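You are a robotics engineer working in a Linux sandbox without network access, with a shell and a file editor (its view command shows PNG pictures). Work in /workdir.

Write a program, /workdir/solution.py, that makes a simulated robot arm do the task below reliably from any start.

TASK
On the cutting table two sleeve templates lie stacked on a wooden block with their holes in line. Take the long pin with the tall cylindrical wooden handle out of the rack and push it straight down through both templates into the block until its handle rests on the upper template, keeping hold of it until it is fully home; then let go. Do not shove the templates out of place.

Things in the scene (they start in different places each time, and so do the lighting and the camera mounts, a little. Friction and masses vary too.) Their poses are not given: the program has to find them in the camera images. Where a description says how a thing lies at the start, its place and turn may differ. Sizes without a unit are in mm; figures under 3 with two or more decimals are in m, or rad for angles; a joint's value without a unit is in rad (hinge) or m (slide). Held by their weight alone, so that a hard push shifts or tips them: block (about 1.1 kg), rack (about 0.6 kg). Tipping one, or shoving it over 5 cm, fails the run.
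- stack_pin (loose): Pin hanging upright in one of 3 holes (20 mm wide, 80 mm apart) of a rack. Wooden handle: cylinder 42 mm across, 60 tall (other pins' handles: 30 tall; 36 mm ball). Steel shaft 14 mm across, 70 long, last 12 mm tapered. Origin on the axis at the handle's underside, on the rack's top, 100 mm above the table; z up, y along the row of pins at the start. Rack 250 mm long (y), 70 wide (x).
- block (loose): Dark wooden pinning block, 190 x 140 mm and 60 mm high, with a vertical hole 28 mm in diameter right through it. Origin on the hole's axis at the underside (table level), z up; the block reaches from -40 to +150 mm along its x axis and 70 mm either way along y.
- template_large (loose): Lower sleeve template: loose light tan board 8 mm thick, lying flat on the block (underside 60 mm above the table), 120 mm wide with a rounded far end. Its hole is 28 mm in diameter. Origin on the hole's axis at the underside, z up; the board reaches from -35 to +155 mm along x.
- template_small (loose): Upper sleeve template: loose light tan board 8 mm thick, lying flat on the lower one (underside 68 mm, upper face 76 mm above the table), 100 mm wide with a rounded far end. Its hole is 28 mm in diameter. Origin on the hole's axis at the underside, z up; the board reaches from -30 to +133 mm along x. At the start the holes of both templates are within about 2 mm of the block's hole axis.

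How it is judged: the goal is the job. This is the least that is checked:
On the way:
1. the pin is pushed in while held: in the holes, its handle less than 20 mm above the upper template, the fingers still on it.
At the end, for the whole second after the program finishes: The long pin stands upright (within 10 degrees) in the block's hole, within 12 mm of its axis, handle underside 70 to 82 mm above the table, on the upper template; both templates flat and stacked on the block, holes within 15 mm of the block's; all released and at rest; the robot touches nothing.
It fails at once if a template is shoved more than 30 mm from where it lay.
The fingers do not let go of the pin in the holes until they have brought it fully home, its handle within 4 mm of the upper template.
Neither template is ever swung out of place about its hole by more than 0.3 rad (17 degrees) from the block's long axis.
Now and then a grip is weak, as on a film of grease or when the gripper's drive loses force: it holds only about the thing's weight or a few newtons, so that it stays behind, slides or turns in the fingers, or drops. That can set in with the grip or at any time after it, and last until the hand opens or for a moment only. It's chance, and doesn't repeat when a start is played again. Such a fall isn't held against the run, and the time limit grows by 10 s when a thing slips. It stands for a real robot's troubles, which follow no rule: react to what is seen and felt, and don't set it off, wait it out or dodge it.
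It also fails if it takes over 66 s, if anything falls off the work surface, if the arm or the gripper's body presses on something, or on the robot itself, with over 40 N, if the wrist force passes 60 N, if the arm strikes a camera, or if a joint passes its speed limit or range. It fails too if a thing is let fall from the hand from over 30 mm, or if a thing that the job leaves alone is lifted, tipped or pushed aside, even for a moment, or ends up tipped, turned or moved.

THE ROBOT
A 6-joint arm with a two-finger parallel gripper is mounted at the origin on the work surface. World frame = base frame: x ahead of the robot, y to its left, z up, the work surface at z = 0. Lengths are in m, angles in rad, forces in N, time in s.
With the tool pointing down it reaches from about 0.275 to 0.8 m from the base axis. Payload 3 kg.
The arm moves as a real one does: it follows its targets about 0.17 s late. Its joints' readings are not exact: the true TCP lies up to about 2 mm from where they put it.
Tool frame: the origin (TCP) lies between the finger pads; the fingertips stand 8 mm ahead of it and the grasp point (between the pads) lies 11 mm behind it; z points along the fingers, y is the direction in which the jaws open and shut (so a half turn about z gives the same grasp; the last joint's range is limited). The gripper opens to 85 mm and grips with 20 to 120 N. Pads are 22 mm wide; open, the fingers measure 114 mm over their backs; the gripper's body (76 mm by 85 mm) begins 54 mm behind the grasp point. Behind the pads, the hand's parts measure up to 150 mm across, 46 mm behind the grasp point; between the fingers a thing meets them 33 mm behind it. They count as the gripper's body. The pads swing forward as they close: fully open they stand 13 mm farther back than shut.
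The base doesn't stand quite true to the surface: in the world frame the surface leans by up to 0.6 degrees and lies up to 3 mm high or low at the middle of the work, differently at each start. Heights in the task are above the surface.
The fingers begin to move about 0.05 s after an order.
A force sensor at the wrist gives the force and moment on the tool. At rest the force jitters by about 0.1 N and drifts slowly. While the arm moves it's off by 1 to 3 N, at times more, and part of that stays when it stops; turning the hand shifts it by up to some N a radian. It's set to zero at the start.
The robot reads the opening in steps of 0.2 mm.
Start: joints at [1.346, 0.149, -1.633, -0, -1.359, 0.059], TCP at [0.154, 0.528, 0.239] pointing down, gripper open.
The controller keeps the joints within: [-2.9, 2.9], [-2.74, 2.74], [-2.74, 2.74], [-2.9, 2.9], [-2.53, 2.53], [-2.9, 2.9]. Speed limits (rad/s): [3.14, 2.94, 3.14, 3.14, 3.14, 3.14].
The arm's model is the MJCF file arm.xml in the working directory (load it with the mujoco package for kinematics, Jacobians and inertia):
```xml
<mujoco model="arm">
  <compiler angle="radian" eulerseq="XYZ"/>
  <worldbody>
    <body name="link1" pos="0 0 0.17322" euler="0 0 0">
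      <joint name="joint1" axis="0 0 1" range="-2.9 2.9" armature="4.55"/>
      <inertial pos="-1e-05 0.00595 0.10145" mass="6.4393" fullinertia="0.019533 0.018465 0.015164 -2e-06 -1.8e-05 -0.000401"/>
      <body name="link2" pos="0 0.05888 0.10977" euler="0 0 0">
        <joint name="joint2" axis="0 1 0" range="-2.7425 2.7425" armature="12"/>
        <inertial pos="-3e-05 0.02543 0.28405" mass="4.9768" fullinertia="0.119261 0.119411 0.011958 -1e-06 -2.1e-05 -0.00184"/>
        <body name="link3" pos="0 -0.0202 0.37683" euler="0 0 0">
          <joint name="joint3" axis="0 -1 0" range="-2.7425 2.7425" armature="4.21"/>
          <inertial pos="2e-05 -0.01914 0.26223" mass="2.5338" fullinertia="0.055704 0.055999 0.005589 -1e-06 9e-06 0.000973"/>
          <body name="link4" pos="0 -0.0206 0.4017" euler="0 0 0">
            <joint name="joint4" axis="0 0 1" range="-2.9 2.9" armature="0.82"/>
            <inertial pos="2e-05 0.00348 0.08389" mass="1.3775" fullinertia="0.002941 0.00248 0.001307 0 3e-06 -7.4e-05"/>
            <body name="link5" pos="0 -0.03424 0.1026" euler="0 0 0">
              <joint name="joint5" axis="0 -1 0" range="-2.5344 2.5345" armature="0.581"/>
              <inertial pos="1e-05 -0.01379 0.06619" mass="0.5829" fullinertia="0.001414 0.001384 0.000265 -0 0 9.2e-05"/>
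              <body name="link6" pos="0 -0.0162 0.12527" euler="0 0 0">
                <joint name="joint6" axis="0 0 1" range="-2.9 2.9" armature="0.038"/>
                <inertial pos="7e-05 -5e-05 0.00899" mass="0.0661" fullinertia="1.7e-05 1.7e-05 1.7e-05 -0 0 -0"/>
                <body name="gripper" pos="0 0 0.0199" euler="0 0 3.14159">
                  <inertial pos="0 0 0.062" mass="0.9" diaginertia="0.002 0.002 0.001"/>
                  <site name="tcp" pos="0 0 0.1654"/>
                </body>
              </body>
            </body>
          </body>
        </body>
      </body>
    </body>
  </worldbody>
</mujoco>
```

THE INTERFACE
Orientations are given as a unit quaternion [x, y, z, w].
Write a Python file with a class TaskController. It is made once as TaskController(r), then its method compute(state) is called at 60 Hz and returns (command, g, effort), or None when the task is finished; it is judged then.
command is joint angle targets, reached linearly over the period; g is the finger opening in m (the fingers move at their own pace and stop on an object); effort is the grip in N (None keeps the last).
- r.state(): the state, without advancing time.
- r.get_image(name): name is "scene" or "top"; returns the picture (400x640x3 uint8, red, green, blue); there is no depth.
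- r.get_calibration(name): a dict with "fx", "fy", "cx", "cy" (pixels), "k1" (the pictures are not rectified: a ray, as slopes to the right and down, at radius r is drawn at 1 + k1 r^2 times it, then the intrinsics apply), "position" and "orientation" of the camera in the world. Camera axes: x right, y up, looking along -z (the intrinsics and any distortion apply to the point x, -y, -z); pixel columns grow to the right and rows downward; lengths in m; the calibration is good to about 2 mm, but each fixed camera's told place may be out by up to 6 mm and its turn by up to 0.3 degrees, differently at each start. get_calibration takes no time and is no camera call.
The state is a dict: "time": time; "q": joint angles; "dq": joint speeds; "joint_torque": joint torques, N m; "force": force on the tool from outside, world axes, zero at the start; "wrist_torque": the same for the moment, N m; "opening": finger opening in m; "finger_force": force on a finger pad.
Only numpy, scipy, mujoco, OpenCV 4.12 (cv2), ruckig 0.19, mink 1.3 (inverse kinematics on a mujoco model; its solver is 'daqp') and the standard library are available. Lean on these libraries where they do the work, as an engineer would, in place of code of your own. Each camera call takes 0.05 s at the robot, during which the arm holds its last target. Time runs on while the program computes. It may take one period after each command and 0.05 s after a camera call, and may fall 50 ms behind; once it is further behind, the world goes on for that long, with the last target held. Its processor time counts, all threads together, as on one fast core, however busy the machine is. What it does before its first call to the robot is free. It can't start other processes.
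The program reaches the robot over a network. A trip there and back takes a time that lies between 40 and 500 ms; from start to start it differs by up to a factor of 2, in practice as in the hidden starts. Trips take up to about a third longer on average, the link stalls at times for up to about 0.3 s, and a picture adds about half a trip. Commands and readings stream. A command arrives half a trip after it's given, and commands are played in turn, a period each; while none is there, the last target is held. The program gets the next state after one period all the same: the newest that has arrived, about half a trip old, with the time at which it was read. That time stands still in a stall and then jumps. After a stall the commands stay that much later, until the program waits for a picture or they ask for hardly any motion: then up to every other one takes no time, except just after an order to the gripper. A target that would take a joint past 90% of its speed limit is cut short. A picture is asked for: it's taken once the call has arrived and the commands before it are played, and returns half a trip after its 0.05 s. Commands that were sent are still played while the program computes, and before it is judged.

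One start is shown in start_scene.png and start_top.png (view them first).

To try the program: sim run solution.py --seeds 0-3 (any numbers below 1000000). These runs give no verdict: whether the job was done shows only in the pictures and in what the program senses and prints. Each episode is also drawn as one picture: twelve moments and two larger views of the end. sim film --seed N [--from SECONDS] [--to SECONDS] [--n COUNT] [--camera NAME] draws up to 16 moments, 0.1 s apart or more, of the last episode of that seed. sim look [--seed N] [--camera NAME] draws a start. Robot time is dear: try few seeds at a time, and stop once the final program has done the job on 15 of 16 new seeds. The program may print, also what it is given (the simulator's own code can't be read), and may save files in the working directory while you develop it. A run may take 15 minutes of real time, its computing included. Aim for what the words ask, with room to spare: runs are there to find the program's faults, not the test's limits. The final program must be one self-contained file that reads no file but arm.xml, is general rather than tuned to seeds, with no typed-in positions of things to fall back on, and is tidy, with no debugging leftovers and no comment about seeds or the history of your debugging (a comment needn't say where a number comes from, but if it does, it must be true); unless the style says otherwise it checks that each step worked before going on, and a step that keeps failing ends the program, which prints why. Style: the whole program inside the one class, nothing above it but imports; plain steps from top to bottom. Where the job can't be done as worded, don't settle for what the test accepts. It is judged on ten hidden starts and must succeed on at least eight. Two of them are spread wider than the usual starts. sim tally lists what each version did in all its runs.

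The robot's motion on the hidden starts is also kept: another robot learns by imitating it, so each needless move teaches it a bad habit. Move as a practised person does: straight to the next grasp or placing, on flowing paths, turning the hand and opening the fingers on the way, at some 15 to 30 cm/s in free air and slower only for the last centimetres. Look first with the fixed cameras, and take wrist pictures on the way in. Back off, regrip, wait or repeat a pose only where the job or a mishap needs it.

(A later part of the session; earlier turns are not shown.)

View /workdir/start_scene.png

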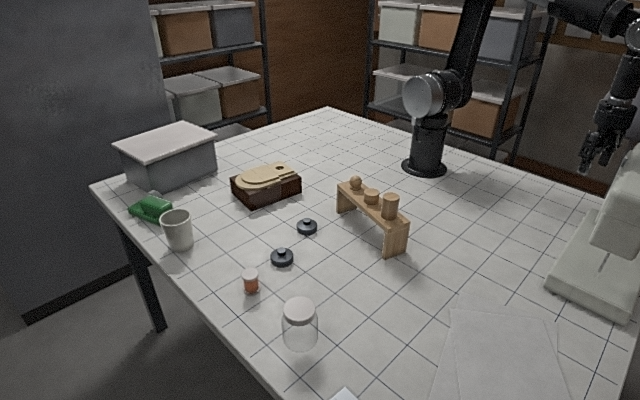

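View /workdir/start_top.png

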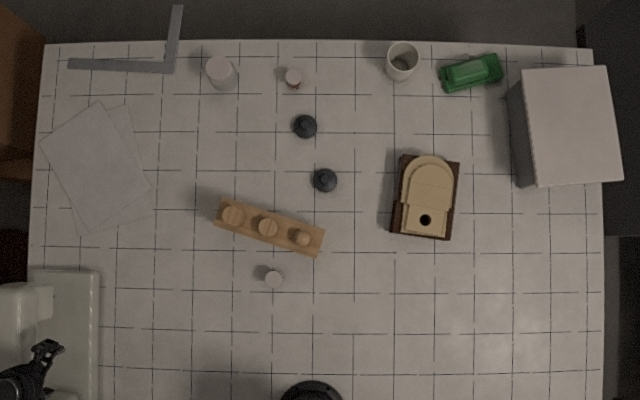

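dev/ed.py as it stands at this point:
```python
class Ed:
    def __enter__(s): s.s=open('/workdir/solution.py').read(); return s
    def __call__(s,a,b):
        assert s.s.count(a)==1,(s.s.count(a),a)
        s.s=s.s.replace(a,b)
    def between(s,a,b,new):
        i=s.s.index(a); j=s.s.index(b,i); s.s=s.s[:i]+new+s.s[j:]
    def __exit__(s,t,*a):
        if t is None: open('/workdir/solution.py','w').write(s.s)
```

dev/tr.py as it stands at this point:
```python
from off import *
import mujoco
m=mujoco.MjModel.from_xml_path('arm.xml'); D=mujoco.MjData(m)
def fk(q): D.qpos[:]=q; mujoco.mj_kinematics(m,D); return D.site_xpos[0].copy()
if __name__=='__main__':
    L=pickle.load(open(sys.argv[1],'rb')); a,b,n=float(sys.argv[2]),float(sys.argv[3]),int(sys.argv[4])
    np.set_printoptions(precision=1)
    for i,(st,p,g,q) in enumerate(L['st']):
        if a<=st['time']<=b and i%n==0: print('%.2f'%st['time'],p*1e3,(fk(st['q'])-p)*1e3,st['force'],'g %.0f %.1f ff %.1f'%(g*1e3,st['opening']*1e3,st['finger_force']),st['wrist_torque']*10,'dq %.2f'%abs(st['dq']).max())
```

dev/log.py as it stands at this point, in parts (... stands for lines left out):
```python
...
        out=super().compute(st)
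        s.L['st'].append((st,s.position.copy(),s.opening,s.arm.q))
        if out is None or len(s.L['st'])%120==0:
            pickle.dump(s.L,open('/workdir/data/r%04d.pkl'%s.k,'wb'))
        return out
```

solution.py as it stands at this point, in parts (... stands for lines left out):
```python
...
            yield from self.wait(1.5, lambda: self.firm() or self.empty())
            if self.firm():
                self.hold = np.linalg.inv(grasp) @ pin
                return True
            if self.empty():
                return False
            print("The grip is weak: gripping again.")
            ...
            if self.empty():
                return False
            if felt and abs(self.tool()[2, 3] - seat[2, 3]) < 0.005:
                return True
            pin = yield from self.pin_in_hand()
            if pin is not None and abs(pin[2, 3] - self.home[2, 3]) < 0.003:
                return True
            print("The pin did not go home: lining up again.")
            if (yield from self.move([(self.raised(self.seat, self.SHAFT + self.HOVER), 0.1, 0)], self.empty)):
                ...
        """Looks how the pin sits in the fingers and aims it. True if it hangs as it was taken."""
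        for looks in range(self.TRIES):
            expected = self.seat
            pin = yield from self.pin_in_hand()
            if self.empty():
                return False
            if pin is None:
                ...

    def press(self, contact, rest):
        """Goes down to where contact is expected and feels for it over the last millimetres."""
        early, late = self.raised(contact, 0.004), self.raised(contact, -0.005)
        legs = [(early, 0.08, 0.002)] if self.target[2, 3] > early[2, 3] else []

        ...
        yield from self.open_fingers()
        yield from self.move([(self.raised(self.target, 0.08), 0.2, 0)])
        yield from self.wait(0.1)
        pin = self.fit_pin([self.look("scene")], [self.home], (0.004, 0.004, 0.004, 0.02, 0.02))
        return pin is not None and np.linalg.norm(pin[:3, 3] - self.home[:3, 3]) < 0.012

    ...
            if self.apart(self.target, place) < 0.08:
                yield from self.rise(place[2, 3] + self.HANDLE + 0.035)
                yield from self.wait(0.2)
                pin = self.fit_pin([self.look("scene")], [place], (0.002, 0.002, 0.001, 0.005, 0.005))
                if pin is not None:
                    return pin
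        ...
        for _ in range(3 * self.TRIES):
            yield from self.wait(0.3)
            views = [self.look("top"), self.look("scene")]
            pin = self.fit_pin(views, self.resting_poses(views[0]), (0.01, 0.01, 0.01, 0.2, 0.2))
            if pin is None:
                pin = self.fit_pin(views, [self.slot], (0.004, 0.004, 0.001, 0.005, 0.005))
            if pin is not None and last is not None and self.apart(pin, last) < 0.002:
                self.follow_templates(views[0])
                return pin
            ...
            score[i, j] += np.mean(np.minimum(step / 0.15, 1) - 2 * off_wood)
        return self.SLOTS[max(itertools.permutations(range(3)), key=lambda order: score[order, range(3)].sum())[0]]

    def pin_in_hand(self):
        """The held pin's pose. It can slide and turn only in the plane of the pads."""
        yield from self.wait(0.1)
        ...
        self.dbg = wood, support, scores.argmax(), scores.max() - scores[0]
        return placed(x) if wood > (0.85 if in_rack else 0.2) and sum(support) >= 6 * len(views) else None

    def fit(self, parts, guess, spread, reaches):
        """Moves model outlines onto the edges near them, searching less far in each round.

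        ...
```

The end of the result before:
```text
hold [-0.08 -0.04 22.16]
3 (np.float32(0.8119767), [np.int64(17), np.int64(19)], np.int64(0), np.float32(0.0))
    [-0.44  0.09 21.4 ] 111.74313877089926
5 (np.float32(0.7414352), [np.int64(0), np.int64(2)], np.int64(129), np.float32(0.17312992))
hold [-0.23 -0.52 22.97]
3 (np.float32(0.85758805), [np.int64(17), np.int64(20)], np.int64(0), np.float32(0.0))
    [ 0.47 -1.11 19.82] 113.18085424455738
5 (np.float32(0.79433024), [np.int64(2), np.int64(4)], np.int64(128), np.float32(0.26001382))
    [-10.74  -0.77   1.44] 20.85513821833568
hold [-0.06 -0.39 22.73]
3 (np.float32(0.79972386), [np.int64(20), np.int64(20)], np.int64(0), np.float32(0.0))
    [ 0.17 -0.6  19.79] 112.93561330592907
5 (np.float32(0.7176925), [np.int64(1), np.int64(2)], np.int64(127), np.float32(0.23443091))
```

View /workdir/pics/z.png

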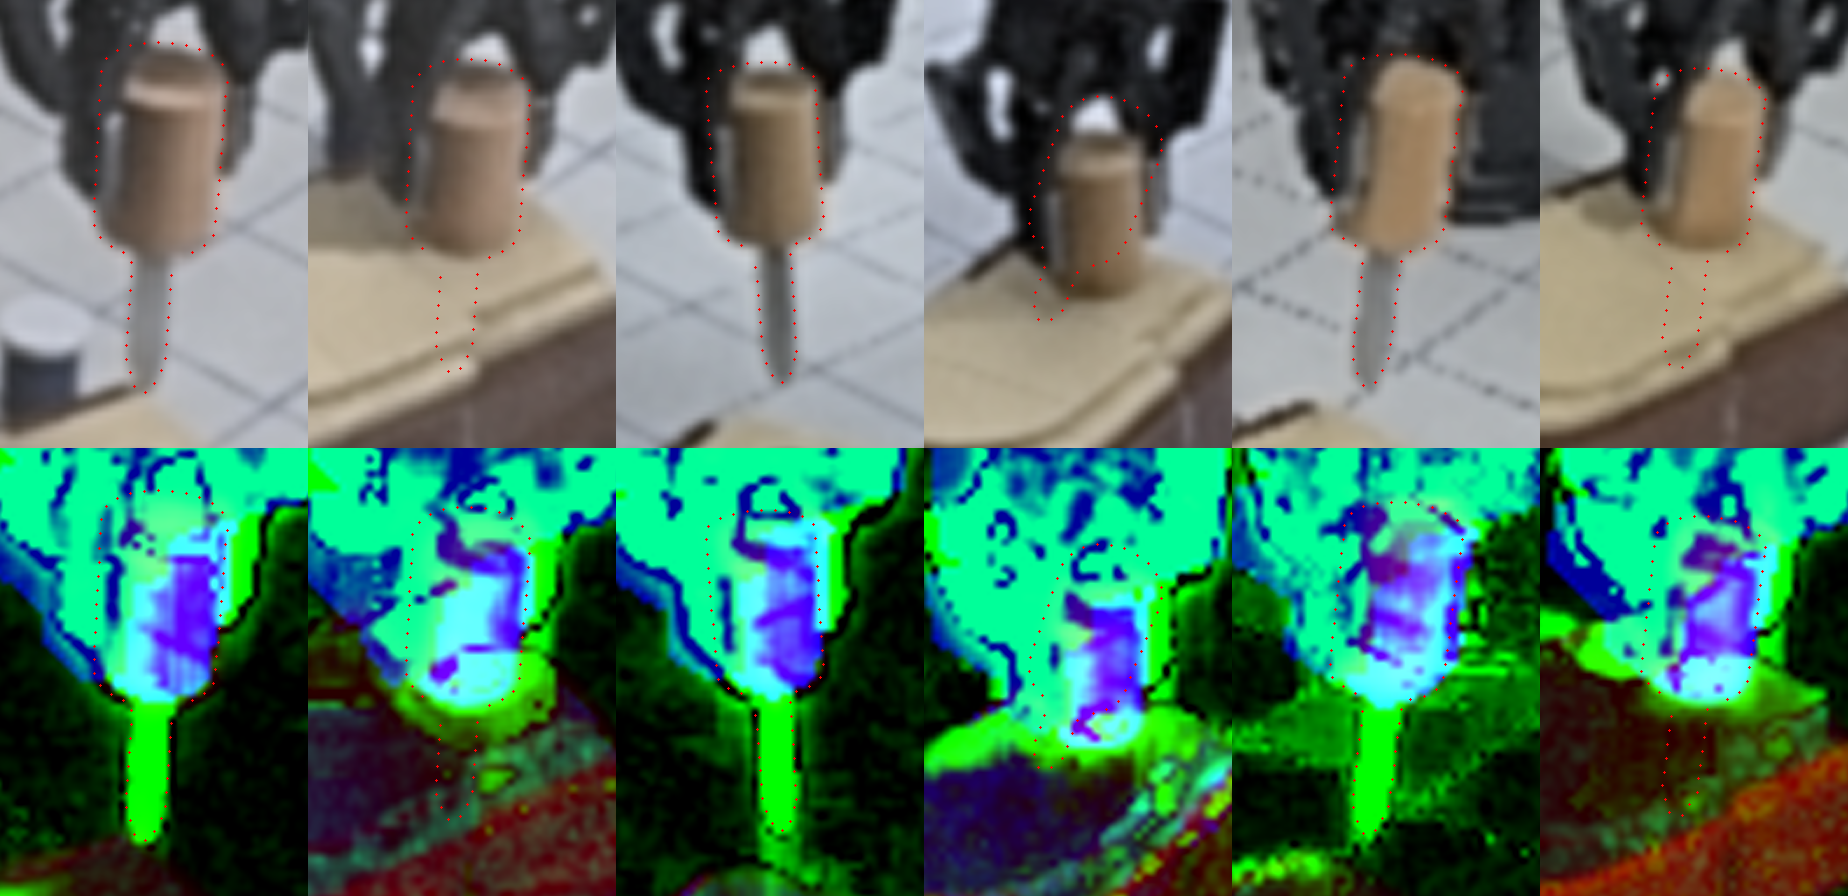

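```bash
cd /workdir; python - <<'E'
import sys; sys.path.insert(0,'dev')
from ed import Ed
with Ed() as e:
    e.between("    def pin_in_hand(self):","    def fit(self, parts",'''    def look_at_hand(self):
        """A scene picture of the settled hand, and boxes round those of its parts that hide the pin."""
        yield from self.wait(0.1)
        scene = self.look("scene")
        tool = self.tool()
        near = np.sign((scene.position - tool[:3, 3]) @ tool[:3, 1])
        covers = [self.apply(tool, self.box(*sides)) for sides in (
            ((-0.012, 0.012), (0.02 * near, 0.036 * near), (0.007, -0.035)),
            ((-0.02, 0.02), (0.012 * near, 0.06 * near), (-0.033, -0.06)),
            ((-0.038, 0.038), (-0.043, 0.043), (-0.06, -0.12)))]
        for cover in covers:
            hidden = cv2.convexHull(np.int32(self.project(scene, cover).round()))
            cv2.fillConvexPoly(scene.new_wood, hidden, 0.6)
            cv2.fillConvexPoly(scene.new_streak, hidden, 0.0)
        return scene, covers

    def pin_in_hand(self):
        """The held pin's pose. It can slide and swing only in the plane of the pads."""
        scene, covers = yield from self.look_at_hand()
        tool = self.tool()
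        poses = [tool @ self.pose((0, 0, 0), self.turn((0, swing, 0))) @ self.hold @ self.pose(-slide * self.UP)
                 for slide, swing in [(0, 0), *np.mgrid[-0.012:0.045:0.004, -0.9:0.91:0.06].reshape(2, -1).T]]
        poses = [self.frame(pose[:3, 3], tool[:3, 1], pose[:3, 2]) for pose in poses]
        return self.fit_pin([scene], poses, (0.003, 0.002, 0.01, 0.005, 0.05), covers)

    def pin_in_hole(self, views, place, covers=()):
        """The pose of the pin if it stands in this hole, be it not fully down."""
        poses = [self.raised(place, rise) for rise in np.arange(0, 0.06, 0.004)]
        return self.fit_pin(views, poses, (0.004, 0.004, 0.004, 0.01, 0.01), covers, shaft_shows=False)

    def pin_lying(self, views):
        """The pose of a fallen pin, tried in every direction wherever new wood shows from above."""
        top = views[0]
        mask = cv2.morphologyEx(np.uint8(top.new_wood > 0.5), cv2.MORPH_OPEN, np.ones((5, 5)))
        _, _, stats, centres = cv2.connectedComponentsWithStats(mask)
        turns = Rotation.from_euler("ZY", list(itertools.product(
            np.arange(0, 2 * np.pi, np.pi / 24), (1.57, 1.32, 0.95)))).as_matrix()
        poses = []
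        for blob in 1 + np.argsort(-stats[1:, cv2.CC_STAT_AREA])[:3]:
            for floor in (0, 0.02, 0.04, self.STACK_TOP, self.RACK_TOP):
                middle = self.unproject(top, centres[[blob]], floor + 0.025)[0]
                poses += [self.pose(middle - self.HANDLE / 2 * turn[:, 2], turn) for turn in turns]
        return self.fit_pin(views, poses, (0.01, 0.01, 0.01, 0.2, 0.2), favour=0) if poses else None

    def fit_pin(self, views, poses, spread, covers=(), shaft_shows=True, favour=0.12):
        """Refines the likeliest of the poses, favouring the first. None if no pin is there."""
        core = self.lathe((0.017, 0.005), (0.017, 0.03), (0.017, 0.055))[::4]
        spine = np.outer(np.linspace(-0.06, -0.02, 8), self.UP)

        def share(view, image, points, poses):
            world = np.einsum("nij,kj->nki", poses[:, :3, :3], points) + poses[:, None, :3, 3]
            return self.sample(image, self.project(view, world.reshape(-1, 3)).reshape(len(poses), -1, 2)).mean(1)

        poses = np.array(poses)
        in_rack = not shaft_shows and self.apart(poses[0], self.slot) < 0.01
        woods = [view.wood if in_rack else view.new_wood for view in views]
        scores = sum(share(view, wood, core, poses) + 0.5 * shaft_shows * share(view, view.new_streak, spine, poses)
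                     for view, wood in zip(views, woods))
        scores[0] += favour
        guess = poses[scores.argmax()]
        handle = self.lathe((self.RADIUS, 0), (self.RADIUS, self.HANDLE))
        shaft = self.lathe((0.007, 0), (0.007, 0.012 - self.SHAFT), (0.002, -self.SHAFT))
        covers = [self.apply(np.linalg.inv(guess), cover) for cover in covers]

        def placed(x):
            return guess @ self.pose(x[:3], self.turn((x[3], x[4], 0)))

        def seen(view):
            return lambda x, points: self.project(view, self.apply(placed(x), points))

        parts = [(seen(view), view.colour, [handle], covers) for view in views]
        if shaft_shows:
            parts += [(seen(view), view.colour, [shaft], [handle, *covers]) for view in views]
        x, support = self.fit(parts, np.zeros(5), np.array(spread), (3, 2, 1.5))
        filled = np.mean([share(view, wood, core, placed(x)[None]) for view, wood in zip(views, woods)])
        self.dbg = filled, support, scores.argmax()
        return placed(x) if filled > (0.85 if in_rack else 0.55) and sum(support) >= 8 * len(parts) else None

''')
    e('''            pin = yield from self.pin_in_hand()
            if pin is not None and abs(pin[2, 3] - self.home[2, 3]) < 0.003:
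''','''            scene, covers = yield from self.look_at_hand()
            pin = self.pin_in_hole([scene], self.home, covers)
            if pin is not None and pin[2, 3] < self.home[2, 3] + 0.003:
''')
    e('''self.fit_pin([self.look("scene")], [self.home], (0.004, 0.004, 0.004, 0.02, 0.02))''','''self.pin_in_hole([self.look("scene")], self.home)''')
    e('''self.fit_pin([self.look("scene")], [place], (0.002, 0.002, 0.001, 0.005, 0.005))''','''self.pin_in_hole([self.look("scene")], place)''')
    e.between("            pin = self.fit_pin(views, self.resting","            if pin is not None and last",'''            found = (self.pin_in_hole(views, self.home), self.pin_lying(views), self.pin_in_hole(views, self.slot))
            pin = next((pose for pose in found if pose is not None), None)
''')
    e("self.raised(contact, 0.004), self.raised(contact, -0.005)","self.raised(contact, 0.0065), self.raised(contact, -0.004)")
    e("< 0.005:\n                return True","< 0.007:\n                return True")
E
cat > dev/log.py <<'E'
import sys,pickle,glob,numpy as np
sys.path.insert(0,'/workdir')
import solution
np.set_printoptions(precision=1,suppress=True,linewidth=200)
class Tap:
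    def __init__(s,r,L): s.r=r; s.L=L
    def state(s): return s.r.state()
    def get_calibration(s,n): return s.r.get_calibration(n)
    def get_image(s,n):
        im=s.r.get_image(n); s.L['im'].append((n,im,s.r.get_calibration(n),s.r.state())); return im
class TaskController(solution.TaskController):
    def __init__(s,r):
        s.L=dict(im=[],st=[]); s.k=int(r.get_calibration('top')['position'][0]*1e7)%10000
        print('log %04d'%s.k)
        super().__init__(Tap(r,s.L))
    def fit_pin(s,views,poses,*a,**k):
        p=super().fit_pin(views,poses,*a,**k)
        print('t %.1f fit'%s.state['time'],None if p is None else ((p-poses[0])[:3,3]*1e3,p[:3,3]*1e3,np.degrees(p[:3,2])),'%.2f'%s.dbg[0],[int(v) for v in s.dbg[1]],int(s.dbg[2]))
        return p
    def press(s,contact,rest):
        f=yield from super().press(contact,rest)
        print('t %.1f press'%s.state['time'],f,(s.tool()-contact)[:3,3]*1e3,'vs grasp %.1f'%((s.tool()[2,3]-s.home[2,3]-.022)*1e3))
        return f
    def compute(s,st):
        out=super().compute(st)
        s.L['st'].append((st,s.target[:3,3].copy(),s.opening,s.arm.q))
        if out is None: pickle.dump(s.L,open('/workdir/data/r%04d.pkl'%s.k,'wb'))
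        return out
E
mkdir -p data/old; mv data/r*.pkl data/old; sim run dev/log.py --seeds 3-10
```

```text
seed 3: ran (13.18 s, 0.22 s of it while the program computed)
  peaks (forces smoothed over 0.04 s; joint_speed as a share of its limit): {'wrist_N': 17.85, 'joint_speed': 0.2}
  printed:
    log 8907
    t 8.0 fit (array([-0.6,  0.6,  4.2]), array([ 578.8, -290.3,  176.5]), array([-0.2, -0.7, 57.3])) 0.85 [17, 16] 0
    t 10.3 press True [ 0.7 -0.   4.5] vs grasp 0.4
    t 11.8 fit (array([0.1, 0. , 0.1]), array([ 579.4, -291.3,   76.6]), array([-0.2, -0.1, 57.3])) 0.99 [31] 0
    The pin is home.
seed 4: ran (18.65 s, 0.36 s of it while the program computed)
  peaks (forces smoothed over 0.04 s; joint_speed as a share of its limit): {'wrist_N': 15.9, 'joint_speed': 0.18}
  printed:
    log 7968
    t 9.4 fit (array([-0.5,  0.7,  6.9]), array([659.6, 190.3, 175.7]), array([ 0.2,  0.4, 57.3])) 0.73 [15, 19] 0
    The pin has shifted in the fingers: correcting.
    t 10.4 fit (array([-0. ,  0.2, -1.5]), array([659.5, 190.6, 166.2]), array([ 0.2,  0.5, 57.3])) 0.72 [14, 16] 0
    t 13.7 press False [ 0.1 -0.3 -4. ] vs grasp 60.6
    t 15.4 press True [ 0.8 -0.   6.2] vs grasp 0.8
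    t 17.2 fit (array([-1. , -1.3,  0.4]), array([658.7, 188.3,  73.2]), array([ 0.3,  0.2, 57.3])) 0.97 [36] 0
    The pin is home.
seed 5: ran (13.72 s, 0.25 s of it while the program computed)
  peaks (forces smoothed over 0.04 s; joint_speed as a share of its limit): {'wrist_N': 16.04, 'joint_speed': 0.15}
  printed:
    log 9202
    t 8.7 fit (array([-0.4,  0.1,  2.2]), array([ 507.3, -321.2,  169.4]), array([-0.1, -0.8, 57.3])) 0.93 [17, 15] 0
    t 10.8 press True [ 0.  -0.4  5.5] vs grasp 3.3
    t 12.3 fit (array([ 0.1, -0.7,  0.6]), array([ 507.4, -321.9,   71.8]), array([ 0. , -0.7, 57.3])) 0.92 [29] 0
    The pin is home.
seed 6: ran (13.84 s, 0.26 s of it while the program computed)
  peaks (forces smoothed over 0.04 s; joint_speed as a share of its limit): {'wrist_N': 18.92, 'joint_speed': 0.17}
  printed:
    log 3839
    t 8.8 fit (array([-0.1, -0.3,  4.9]), array([561.4, 226.4, 175.3]), array([ 0.1, -0.9, 57.3])) 0.70 [18, 20] 0
    t 11.0 press True [0.6 0.6 6. ] vs grasp 1.1
    t 12.5 fit (array([-1.4, -0.4, -0.2]), array([560.1, 226.6,  74.3]), array([-0. ,  0. , 57.3])) 0.99 [41] 0
    The pin is home.
seed 7: ran (14.19 s, 0.23 s of it while the program computed)
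  peaks (forces smoothed over 0.04 s; joint_speed as a share of its limit): {'wrist_N': 23.09, 'joint_speed': 0.3}
  printed:
    log 2714
    t 8.3 fit (array([-1.4,  2. ,  5. ]), array([ 412.8, -201.8,  176. ]), array([-0.2,  0.3, 57.3])) 0.75 [15, 18] 0
    t 11.0 press True [ 0.  -0.1  2.7] vs grasp -2.3
    t 12.8 fit (array([ 0.2, -0.7,  0.2]), array([ 414. , -204.6,   75.5]), array([-0. , -0.2, 57.3])) 1.01 [30] 0
    The pin is home.
seed 8: ran (15.89 s, 0.27 s of it while the program computed)
  peaks (forces smoothed over 0.04 s; joint_speed as a share of its limit): {'wrist_N': 21.19, 'joint_speed': 0.18}
  printed:
    log 5544
    t 10.3 fit (array([-0.8,  3. ,  4.5]), array([500.1, 147.8, 174.6]), array([-0.1, -0.7, 57.3])) 0.83 [12, 20] 0
    t 12.9 press True [0.6 0.2 4.6] vs grasp 0.2
    t 14.5 fit (array([-0.1, -0. , -0.6]), array([500.6, 144.9,  73.6]), array([ 0.1,  0. , 57.3])) 0.99 [35] 0
    The pin is home.
seed 9: ran (14.17 s, 0.25 s of it while the program computed)
  peaks (forces smoothed over 0.04 s; joint_speed as a share of its limit): {'wrist_N': 18.91, 'joint_speed': 0.2}
  printed:
    log 5652
    t 8.4 fit (array([-0.8,  1. ,  2. ]), array([ 563.2, -152.9,  171.8]), array([ 0.3, -0.6, 57.3])) 0.74 [13, 18] 0
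    t 11.0 press True [ 0.  -0.2  4.1] vs grasp 2.0
    t 12.7 fit (array([-0. , -1.1,  0.7]), array([ 563.5, -155.4,   74.5]), array([ 0.2,  0. , 57.3])) 0.91 [34] 0
    The pin is home.
seed 10: ran (18.83 s, 0.28 s of it while the program computed)
  peaks (forces smoothed over 0.04 s; joint_speed as a share of its limit): {'wrist_N': 11.85, 'joint_speed': 0.18}
  printed:
    log 2103
    The pin slipped out of the fingers.
    t 8.0 fit (array([-2.4,  1. ,  0.8]), array([ 461.6, -234.9,   98.6]), array([-0. , -0.1, 57.3])) 0.99 [27] 0
    t 13.8 fit (array([-0. , -0.5,  4.3]), array([643.5, 284.3, 174.9]), array([-0.1, -0.9, 57.3])) 0.71 [12, 21] 0
    t 16.0 press True [0.4 0.2 5.5] vs grasp 1.2
    t 17.4 fit (array([-0.6, -0.9, -0.5]), array([642.9, 284.1,  74.4]), array([-0. , -0.1, 57.3])) 0.98 [40] 0
    The pin is home.
seed 3 drawn, picture: /workdir/pics/film_38_3.png
seed 4 drawn, picture: /workdir/pics/film_38_4.png
seed 5 drawn, picture: /workdir/pics/film_38_5.png
seed 6 drawn, picture: /workdir/pics/film_38_6.png
seed 7 drawn, picture: /workdir/pics/film_38_7.png
seed 8 drawn, picture: /workdir/pics/film_38_8.png
seed 9 drawn, picture: /workdir/pics/film_38_9.png
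seed 10 drawn, picture: /workdir/pics/film_38_10.png
8 run
```

View /workdir/pics/film_38_10.png

```bash
cd /workdir; python dev/tr.py data/r2103.pkl 5 10.5 5; python - <<'E'
import sys; sys.path.insert(0,'dev')
from ed import Ed
with Ed() as e:
    e('''hide the pin."""
        yield from self.wait(0.1)''','''hide the pin."""
        yield from self.wait(0.25)''')
E
cat > dev/drop.py <<'E'
import sys; sys.path.insert(0,'/workdir/dev')
import log, numpy as np
class TaskController(log.TaskController):
    n=0
    def compute(s,st):
        out=super().compute(st)
        if out is None: return None
        if s.opening==0 and hasattr(s,'hold') and (s.n or s.apart(s.target,s.slot)>0.5*s.apart(s.home,s.slot)):
            s.n+=1
            if s.n<=12: return out[0],0.05,out[2]
        return out
E
sim run dev/drop.py --seeds 11-13
```

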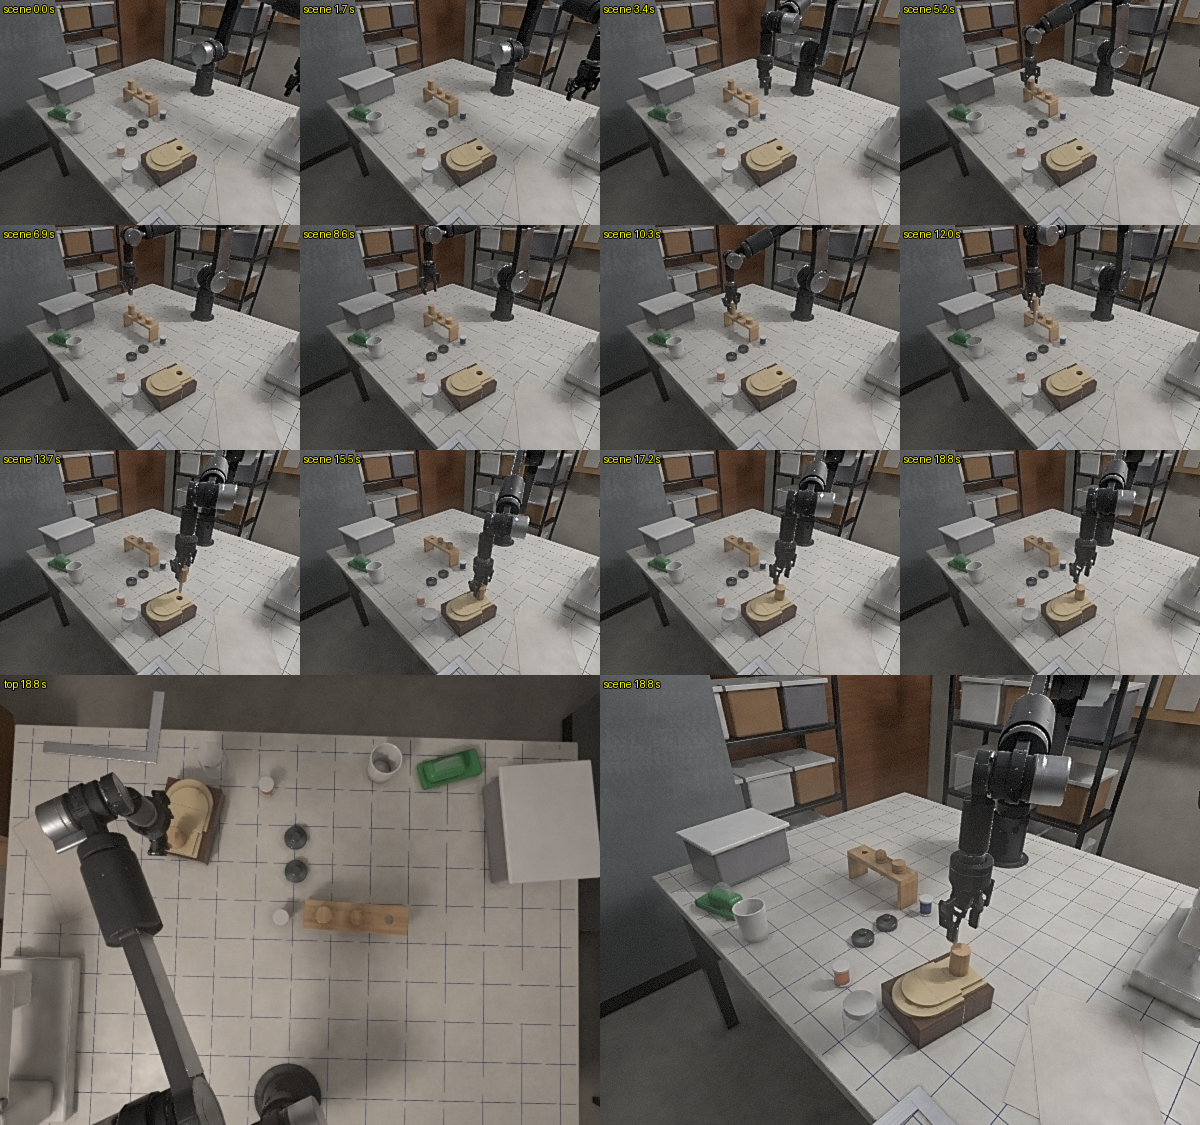

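```text
5.02 [ 464.  -235.9  119.9] [ 0.3  0.4 26.1] [ 3.7 -0.5 -0. ] g 0 70.0 ff 0.0 [ 0.2  1.  -0.9] dq 0.29
5.09 [ 464.  -235.9  119.9] [ 0.2  0.4 15.6] [ 4.2 -0.5 -0.7] g 0 70.0 ff 0.0 [-0.   0.8 -1.1] dq 0.25
5.17 [ 464.  -235.9  119.9] [-0.2  0.4  6.7] [ 3.8 -0.2 -0.8] g 0 70.0 ff 0.0 [ 0.   0.7 -0.9] dq 0.15
5.27 [ 464.  -235.9  119.9] [-0.3  0.3  1.8] [ 4.  -0.5 -0.7] g 0 64.2 ff 0.0 [-0.1  0.8 -0.8] dq 0.06
5.34 [ 464.  -235.9  119.9] [-0.1  0.2  0.7] [ 4.4 -0.3 -0.2] g 0 53.4 ff 0.0 [ 0.1  1.  -1. ] dq 0.03
5.42 [ 464.  -235.9  119.9] [ 0.3 -0.   0.7] [ 0.6  1.3 10.2] g 0 41.5 ff 22.4 [ 3.2  8.4 -1. ] dq 0.02
5.52 [ 464.  -235.9  120.8] [ 0.4 -0.1 -0.3] [ 5.1 -0.5  6.5] g 0 41.5 ff 22.0 [-0.8  0.5 -0.9] dq 0.01
5.54 [ 464.  -235.9  123.3] [ 0.4 -0.1 -2.7] [3.5 0.1 7.5] g 0 41.5 ff 22.2 [ 0.6  3.7 -1. ] dq 0.00
5.67 [ 464.  -235.9  125.8] [ 0.4 -0.1 -5.3] [ 3.9 -0.3 -0.7] g 0 41.7 ff 16.2 [-0.   1.2 -0.8] dq 0.00
5.77 [ 464.  -235.9  128. ] [ 0.4 -0.  -7.5] [ 3.8 -0.2 -0.6] g 0 41.7 ff 8.3 [-0.   1.3 -1. ] dq 0.00
5.85 [ 464.  -235.9  131.2] [  0.4  -0.1 -10.8] [ 3.9 -0.3 -0.7] g 0 41.7 ff 8.1 [ 0.1  1.3 -0.9] dq 0.00
5.93 [ 464.  -235.9  139.6] [  0.4  -0.1 -19.1] [ 3.9 -0.1 -0.7] g 0 41.7 ff 8.1 [ 0.   1.2 -0.8] dq 0.00
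6.01 [ 464.  -235.9  152.7] [  0.4  -0.1 -32.2] [ 3.9 -0.3 -0.9] g 0 41.7 ff 8.1 [-0.   1.3 -0.8] dq 0.00
6.09 [ 464.  -235.9  167.6] [ -0.3   0.2 -47.2] [ 4.4 -0.5 -0.8] g 0 41.7 ff 8.1 [-0.3  0.3 -0.8] dq 0.08
6.18 [ 464.  -235.9  182.6] [ -2.2   1.1 -61.5] [ 5.7 -0.9 -1.3] g 0 41.7 ff 8.0 [-0.3 -2.8 -1. ] dq 0.08
6.27 [ 464.  -235.9  197.6] [ -3.3   1.6 -73.2] [ 5.4 -0.6 -2. ] g 0 41.7 ff 8.1 [ 0.1 -2.9 -1. ] dq 0.14
6.35 [ 464.  -235.9  212.6] [ -2.9   1.4 -79.9] [ 4.1 -0.3 -2. ] g 0 41.7 ff 7.2 [-0.1  1.2 -0.9] dq 0.25
6.42 [ 464.  -235.9  227.6] [ -2.2   1.1 -84.9] [ 3.8 -0.5 -1.7] g 0 41.7 ff 5.3 [-0.   1.4 -1. ] dq 0.30
6.52 [ 464.4 -235.6  242.1] [ -1.2   0.1 -81.5] [ 4.3 -0.2 -0.9] g 0 41.5 ff 6.5 [-0.1  1.1 -1. ] dq 0.34
6.60 [ 466.9 -233.3  253. ] [ -3.4  -2.3 -77.5] [ 3.9 -0.4  0.2] g 0 33.4 ff 0.0 [ 0.1  0.9 -0.9] dq 0.35
6.66 [ 471.  -229.6  257.7] [ -7.4  -6.  -71.8] [ 4.6 -0.9 -0.8] g 0 24.1 ff 0.0 [-0.   0.7 -0.9] dq 0.36
6.77 [ 474.1 -226.8  259. ] [-10.4  -8.9 -53.7] [ 3.9 -0.8 -0.3] g 0 6.8 ff 0.0 [ 0.   0.8 -0.7] dq 0.36
6.85 [ 474.7 -226.2  259.2] [-11.   -9.5 -38.9] [ 3.8 -0.3  0.3] g 60 0.0 ff 0.0 [-0.1  0.7 -0.9] dq 0.36
6.92 [ 474.7 -226.2  259.2] [-10.8  -9.6 -25.8] [ 4.1 -0.4  0.4] g 60 0.0 ff 0.0 [ 0.   1.  -0.9] dq 0.33
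7.02 [ 474.7 -226.2  259.2] [ -9.7 -10.  -12.4] [ 3.8 -0.8  0.5] g 60 0.0 ff 0.0 [-0.4  1.1 -1. ] dq 0.22
7.09 [ 474.7 -226.2  259.2] [-7.2 -8.8 -5.3] [ 3.7 -0.7  0.1] g 60 0.0 ff 0.0 [-0.4  0.9 -0.7] dq 0.15
7.17 [ 474.7 -226.2  259.2] [-4.2 -6.1 -0.9] [ 4.2 -0.6 -0.4] g 60 0.6 ff 0.0 [ 0.   0.7 -0.9] dq 0.09
7.27 [ 474.7 -226.2  259.2] [-1.8 -2.9  1.6] [ 4.1 -0.8  0.3] g 60 14.6 ff 0.0 [ 0.   0.8 -0.7] dq 0.05
7.34 [ 474.7 -226.2  259.2] [-1.  -1.5  2.1] [ 4.1 -0.3  0.4] g 60 25.8 ff 0.0 [ 0.2  0.9 -0.9] dq 0.03
7.43 [ 474.7 -226.2  259.2] [-0.6 -0.7  2.1] [ 3.9 -0.5  0.3] g 60 39.6 ff 0.0 [ 0.1  0.9 -0.8] dq 0.02
7.51 [ 474.7 -226.2  259.2] [-0.3 -0.3  1.5] [ 3.9 -0.4  0.4] g 60 50.6 ff 0.0 [ 0.1  0.8 -0.8] dq 0.02
7.60 [ 474.7 -226.2  259.2] [-0.2 -0.1  0.7] [ 3.7 -0.6 -0. ] g 60 59.9 ff 0.0 [ 0.1  0.7 -0.7] dq 0.01
7.67 [ 474.7 -226.2  259.2] [-0.1 -0.   0.3] [ 3.8 -0.5 -0. ] g 60 59.9 ff 0.0 [ 0.1  0.8 -0.8] dq 0.01
8.04 [ 474.6 -226.3  258.7] [0.2 0.1 0.6] [ 3.9 -0.6 -0. ] g 70 59.9 ff 0.0 [ 0.1  0.9 -0.8] dq 0.00
8.12 [ 473.4 -227.1  254.9] [1.3 0.9 4.3] [ 3.8 -0.5 -0. ] g 70 59.9 ff 0.0 [ 0.2  0.9 -0.7] dq 0.00
8.21 [ 470.9 -228.8  246.1] [ 3.8  2.6 13.1] [ 3.9 -0.5 -0.1] g 70 61.3 ff 0.0 [ 0.2  0.8 -0.9] dq 0.00
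8.28 [ 467.5 -231.   232.6] [ 7.2  4.9 26.6] [ 3.9 -0.5  0.1] g 70 69.6 ff 0.0 [ 0.   0.8 -0.9] dq 0.00
8.38 [ 464.4 -233.1  214.7] [10.3  6.9 44.5] [ 4.  -0.5  0. ] g 70 70.0 ff 0.0 [ 0.   0.8 -0.7] dq 0.00
8.47 [ 462.3 -234.4  196.4] [12.6  8.2 61.4] [ 4.1 -0.4  1.3] g 70 70.0 ff 0.0 [-0.1  0.7 -1. ] dq 0.16
8.55 [ 461.7 -234.9  181.7] [12.7  8.3 67.6] [ 4.6 -0.3  0.7] g 70 70.0 ff 0.0 [ 0.2  0.7 -0.9] dq 0.30
8.63 [ 461.6 -234.9  169.1] [ 9.2  6.9 65.6] [ 3.3 -0.2  1.1] g 70 70.0 ff 0.0 [ 0.1  1.  -0.8] dq 0.36
8.72 [ 461.6 -234.9  156.6] [ 5.7  5.1 61.2] [ 3.8 -0.2 -0.1] g 70 70.0 ff 0.0 [ 0.   1.1 -1. ] dq 0.41
8.80 [ 461.6 -234.9  144.1] [ 3.5  3.8 56.8] [ 3.5 -1.2 -1. ] g 70 70.0 ff 0.0 [ 0.   0.8 -0.7] dq 0.38
8.88 [ 461.6 -234.9  132.2] [ 2.4  3.1 53.7] [ 3.4 -0.2 -0.3] g 70 70.0 ff 0.0 [ 0.2  0.9 -0.9] dq 0.33
8.96 [ 461.6 -234.9  124. ] [ 2.   2.9 49.8] [ 3.3 -0.3 -0.1] g 70 70.0 ff 0.0 [ 0.1  0.8 -0.8] dq 0.32
9.04 [ 461.6 -234.9  120.9] [ 2.   2.7 40.1] [ 4.3 -0.4 -0.1] g 70 70.0 ff 0.0 [ 0.2  0.9 -0.9] dq 0.31
9.12 [ 461.6 -234.9  120.6] [ 2.   2.7 29.2] [ 4.4 -0.6  0.2] g 0 70.0 ff 0.0 [ 0.1  0.8 -0.8] dq 0.30
9.19 [ 461.6 -234.9  120.6] [ 1.9  2.5 18.5] [ 4.4 -0.1 -0.5] g 0 70.0 ff 0.0 [ 0.   0.8 -0.9] dq 0.27
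9.28 [ 461.6 -234.9  120.6] [1.1 1.9 8.9] [ 4.  -0.5 -1.1] g 0 70.0 ff 0.0 [ 0.   0.8 -1. ] dq 0.18
9.38 [ 461.6 -234.9  120.6] [0.4 1.2 2.3] [ 4.1 -0.8 -0.8] g 0 65.4 ff 0.0 [-0.   0.9 -1. ] dq 0.07
9.47 [ 461.6 -234.9  120.6] [0.3 0.6 1. ] [ 4.1 -0.4 -0.4] g 0 53.4 ff 0.0 [-0.1  1.  -1. ] dq 0.03
9.55 [ 461.6 -234.9  120.7] [0.4 0.2 0.9] [-1.   2.7 14.3] g 0 41.5 ff 22.8 [ 4.9  9.2 -1. ] dq 0.03
9.63 [ 461.6 -234.9  121.6] [ 0.5  0.1 -0. ] [ 5.4  1.6 10.7] g 0 41.5 ff 22.5 [ 3.2 -0.5 -1.1] dq 0.00
9.72 [ 461.6 -234.9  124. ] [ 0.5  0.1 -2.5] [ 5.3  1.5 10.8] g 0 41.5 ff 22.5 [ 3.1 -0.4 -0.9] dq 0.00
9.80 [ 461.6 -234.9  126.5] [ 0.5  0.1 -5. ] [ 5.3  1.3 10.7] g 0 41.5 ff 22.5 [ 3.1 -0.3 -0.9] dq 0.00
9.88 [ 461.6 -234.9  128.7] [ 0.5  0.1 -7.2] [ 5.3  1.5 10.8] g 0 41.5 ff 22.5 [ 3.2 -0.5 -0.8] dq 0.00
9.97 [ 461.6 -234.9  132. ] [  0.5   0.1 -10.5] [ 5.3  1.4 10.7] g 0 41.5 ff 22.5 [ 3.1 -0.5 -0.9] dq 0.00
10.05 [ 461.6 -234.9  140.4] [  0.5   0.1 -18.8] [ 5.3  1.5 10.8] g 0 41.5 ff 22.5 [ 3.  -0.4 -1. ] dq 0.00
10.13 [ 461.6 -234.9  153.5] [  0.3   0.2 -31.9] [ 6.9 -0.9  9.7] g 0 41.5 ff 22.4 [-1.2 -4.3 -0.9] dq 0.02
10.22 [ 461.6 -234.9  168.4] [ -1.    0.7 -46.7] [ 7.3 -1.2 -3. ] g 0 41.5 ff 21.3 [-1.5 -4.9 -1.1] dq 0.09
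10.30 [ 461.6 -234.9  183.4] [ -3.1   1.6 -59.4] [ 4.9 -0.9 -3. ] g 0 41.5 ff 21.3 [-1.5 -1.2 -1.3] dq 0.19
10.38 [ 461.6 -234.9  198.4] [ -3.3   1.7 -65.4] [ 4.4 -0.3 -2.9] g 0 41.5 ff 21.3 [ 0.1  0.7 -0.9] dq 0.27
10.46 [ 461.6 -234.9  213.4] [ -2.1   1.2 -67.6] [ 4.9 -1.4 -3. ] g 0 41.5 ff 21.3 [-0.1  0.8 -0.8] dq 0.33
seed 11: ran (33.1 s, 0.75 s of it while the program computed)
  peaks (forces smoothed over 0.04 s; joint_speed as a share of its limit): {'wrist_N': 17.92, 'joint_speed': 0.35}
  printed:
    log 9104
    The pin slipped out of the fingers.
    t 9.1 fit None 0.01 [8] 0
    t 12.4 fit None 0.05 [3, 9] 0
    t 12.4 fit (array([ 53.8, -13.5,  -8.3]), array([455.7, -37.5,  16.6]), array([-49.5,  25.9,  12.5])) 1.00 [25, 17, 13, 11] 64
    t 12.4 fit None 0.76 [6, 5] 0
    t 13.4 fit None 0.06 [4, 8] 0
    t 13.4 fit (array([ 53.6, -13.8,  -8.1]), array([455.6, -38. ,  16.9]), array([-50.1,  25.1,  11.9])) 0.99 [22, 17, 9, 11] 64
    t 13.4 fit None 0.78 [6, 7] 0
    t 24.9 fit (array([-0. , -0.3,  2.4]), array([473.5, 126. , 173. ]), array([ 0.1, -0.9, 57.3])) 0.79 [23, 20] 0
    t 27.9 press False [ 0.1 -0.3 -3.9] vs grasp 75.8
    t 30.2 press True [0.  0.2 1.6] vs grasp 11.4
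    t 31.7 fit (array([ 0.3, -1. , -0.3]), array([473.3, 125. ,  74.3]), array([-0. , -0. , 57.3])) 1.01 [34] 0
    The pin is home.
seed 12: ran (29.95 s, 0.72 s of it while the program computed)
  peaks (forces smoothed over 0.04 s; joint_speed as a share of its limit): {'wrist_N': 8.7, 'joint_speed': 0.32}
  printed:
    log 1727
    The pin slipped out of the fingers.
    t 8.2 fit None 0.00 [10] 0
    t 12.6 fit None 0.01 [5, 8] 0
    t 12.6 fit (array([ 30.9,  29.8, -15.6]), array([586.3, -83.9,   9.4]), array([ -5.6, -51. ,  25.6])) 0.92 [13, 18, 6, 7] 110
    t 12.6 fit None 0.89 [6, 9] 0
    t 13.6 fit None 0.01 [0, 12] 0
    t 13.6 fit (array([ 30.5,  29.2, -17.4]), array([585.8, -84.4,   7.6]), array([  0.8, -47.7,  31.8])) 0.92 [14, 18, 3, 8] 110
    t 13.6 fit None 0.90 [8, 7] 0
    t 25.0 fit (array([ 4.3, 19.4,  5.7]), array([ 550.8, -187.4,  179.3]), array([-10.8, -28.5,  48.5])) 0.60 [0, 17] 131
    The pin has shifted in the fingers: correcting.
    t 27.3 fit None 0.60 [0, 2] 438
    t 27.9 fit None 0.60 [0, 3] 438
    t 28.5 fit None 0.60 [0, 3] 438
    Giving up: the pin cannot be lined up with the hole.
seed 13: stopped at 19.57 s: the force at the wrist passed 60 N (19.57 s, 0.49 s of it while the program computed)
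  peaks (forces smoothed over 0.04 s; joint_speed as a share of its limit): {'wrist_N': 60.43, 'joint_speed': 0.19}
  printed:
    log 1310
    The pin slipped out of the fingers.
    t 7.8 fit None 0.08 [14] 0
    t 12.1 fit None 0.08 [5, 13] 0
    t 12.1 fit (array([27.7, 29. , -9.4]), array([637.7,  59.6,  15.6]), array([  2.3, -54.7,  16.9])) 0.99 [25, 22, 9, 8] 109
    t 12.1 fit None 0.71 [3, 8] 0
    t 13.2 fit None 0.09 [4, 12] 0
    t 13.2 fit (array([27.9, 29.2, -9.4]), array([637.8,  59.8,  15.5]), array([  2.7, -55. ,  15.7])) 0.99 [24, 21, 10, 7] 109
    t 13.2 fit None 0.72 [4, 8] 0
    No firm grip on the pin.
seed 11 drawn, picture: /workdir/pics/film_41_11.png
seed 12 drawn, picture: /workdir/pics/film_41_12.png
seed 13 drawn, picture: /workdir/pics/film_41_13.png
3 run
```

View /workdir/pics/film_41_12.png

View /workdir/pics/film_41_13.png

View /workdir/pics/film_41_11.png

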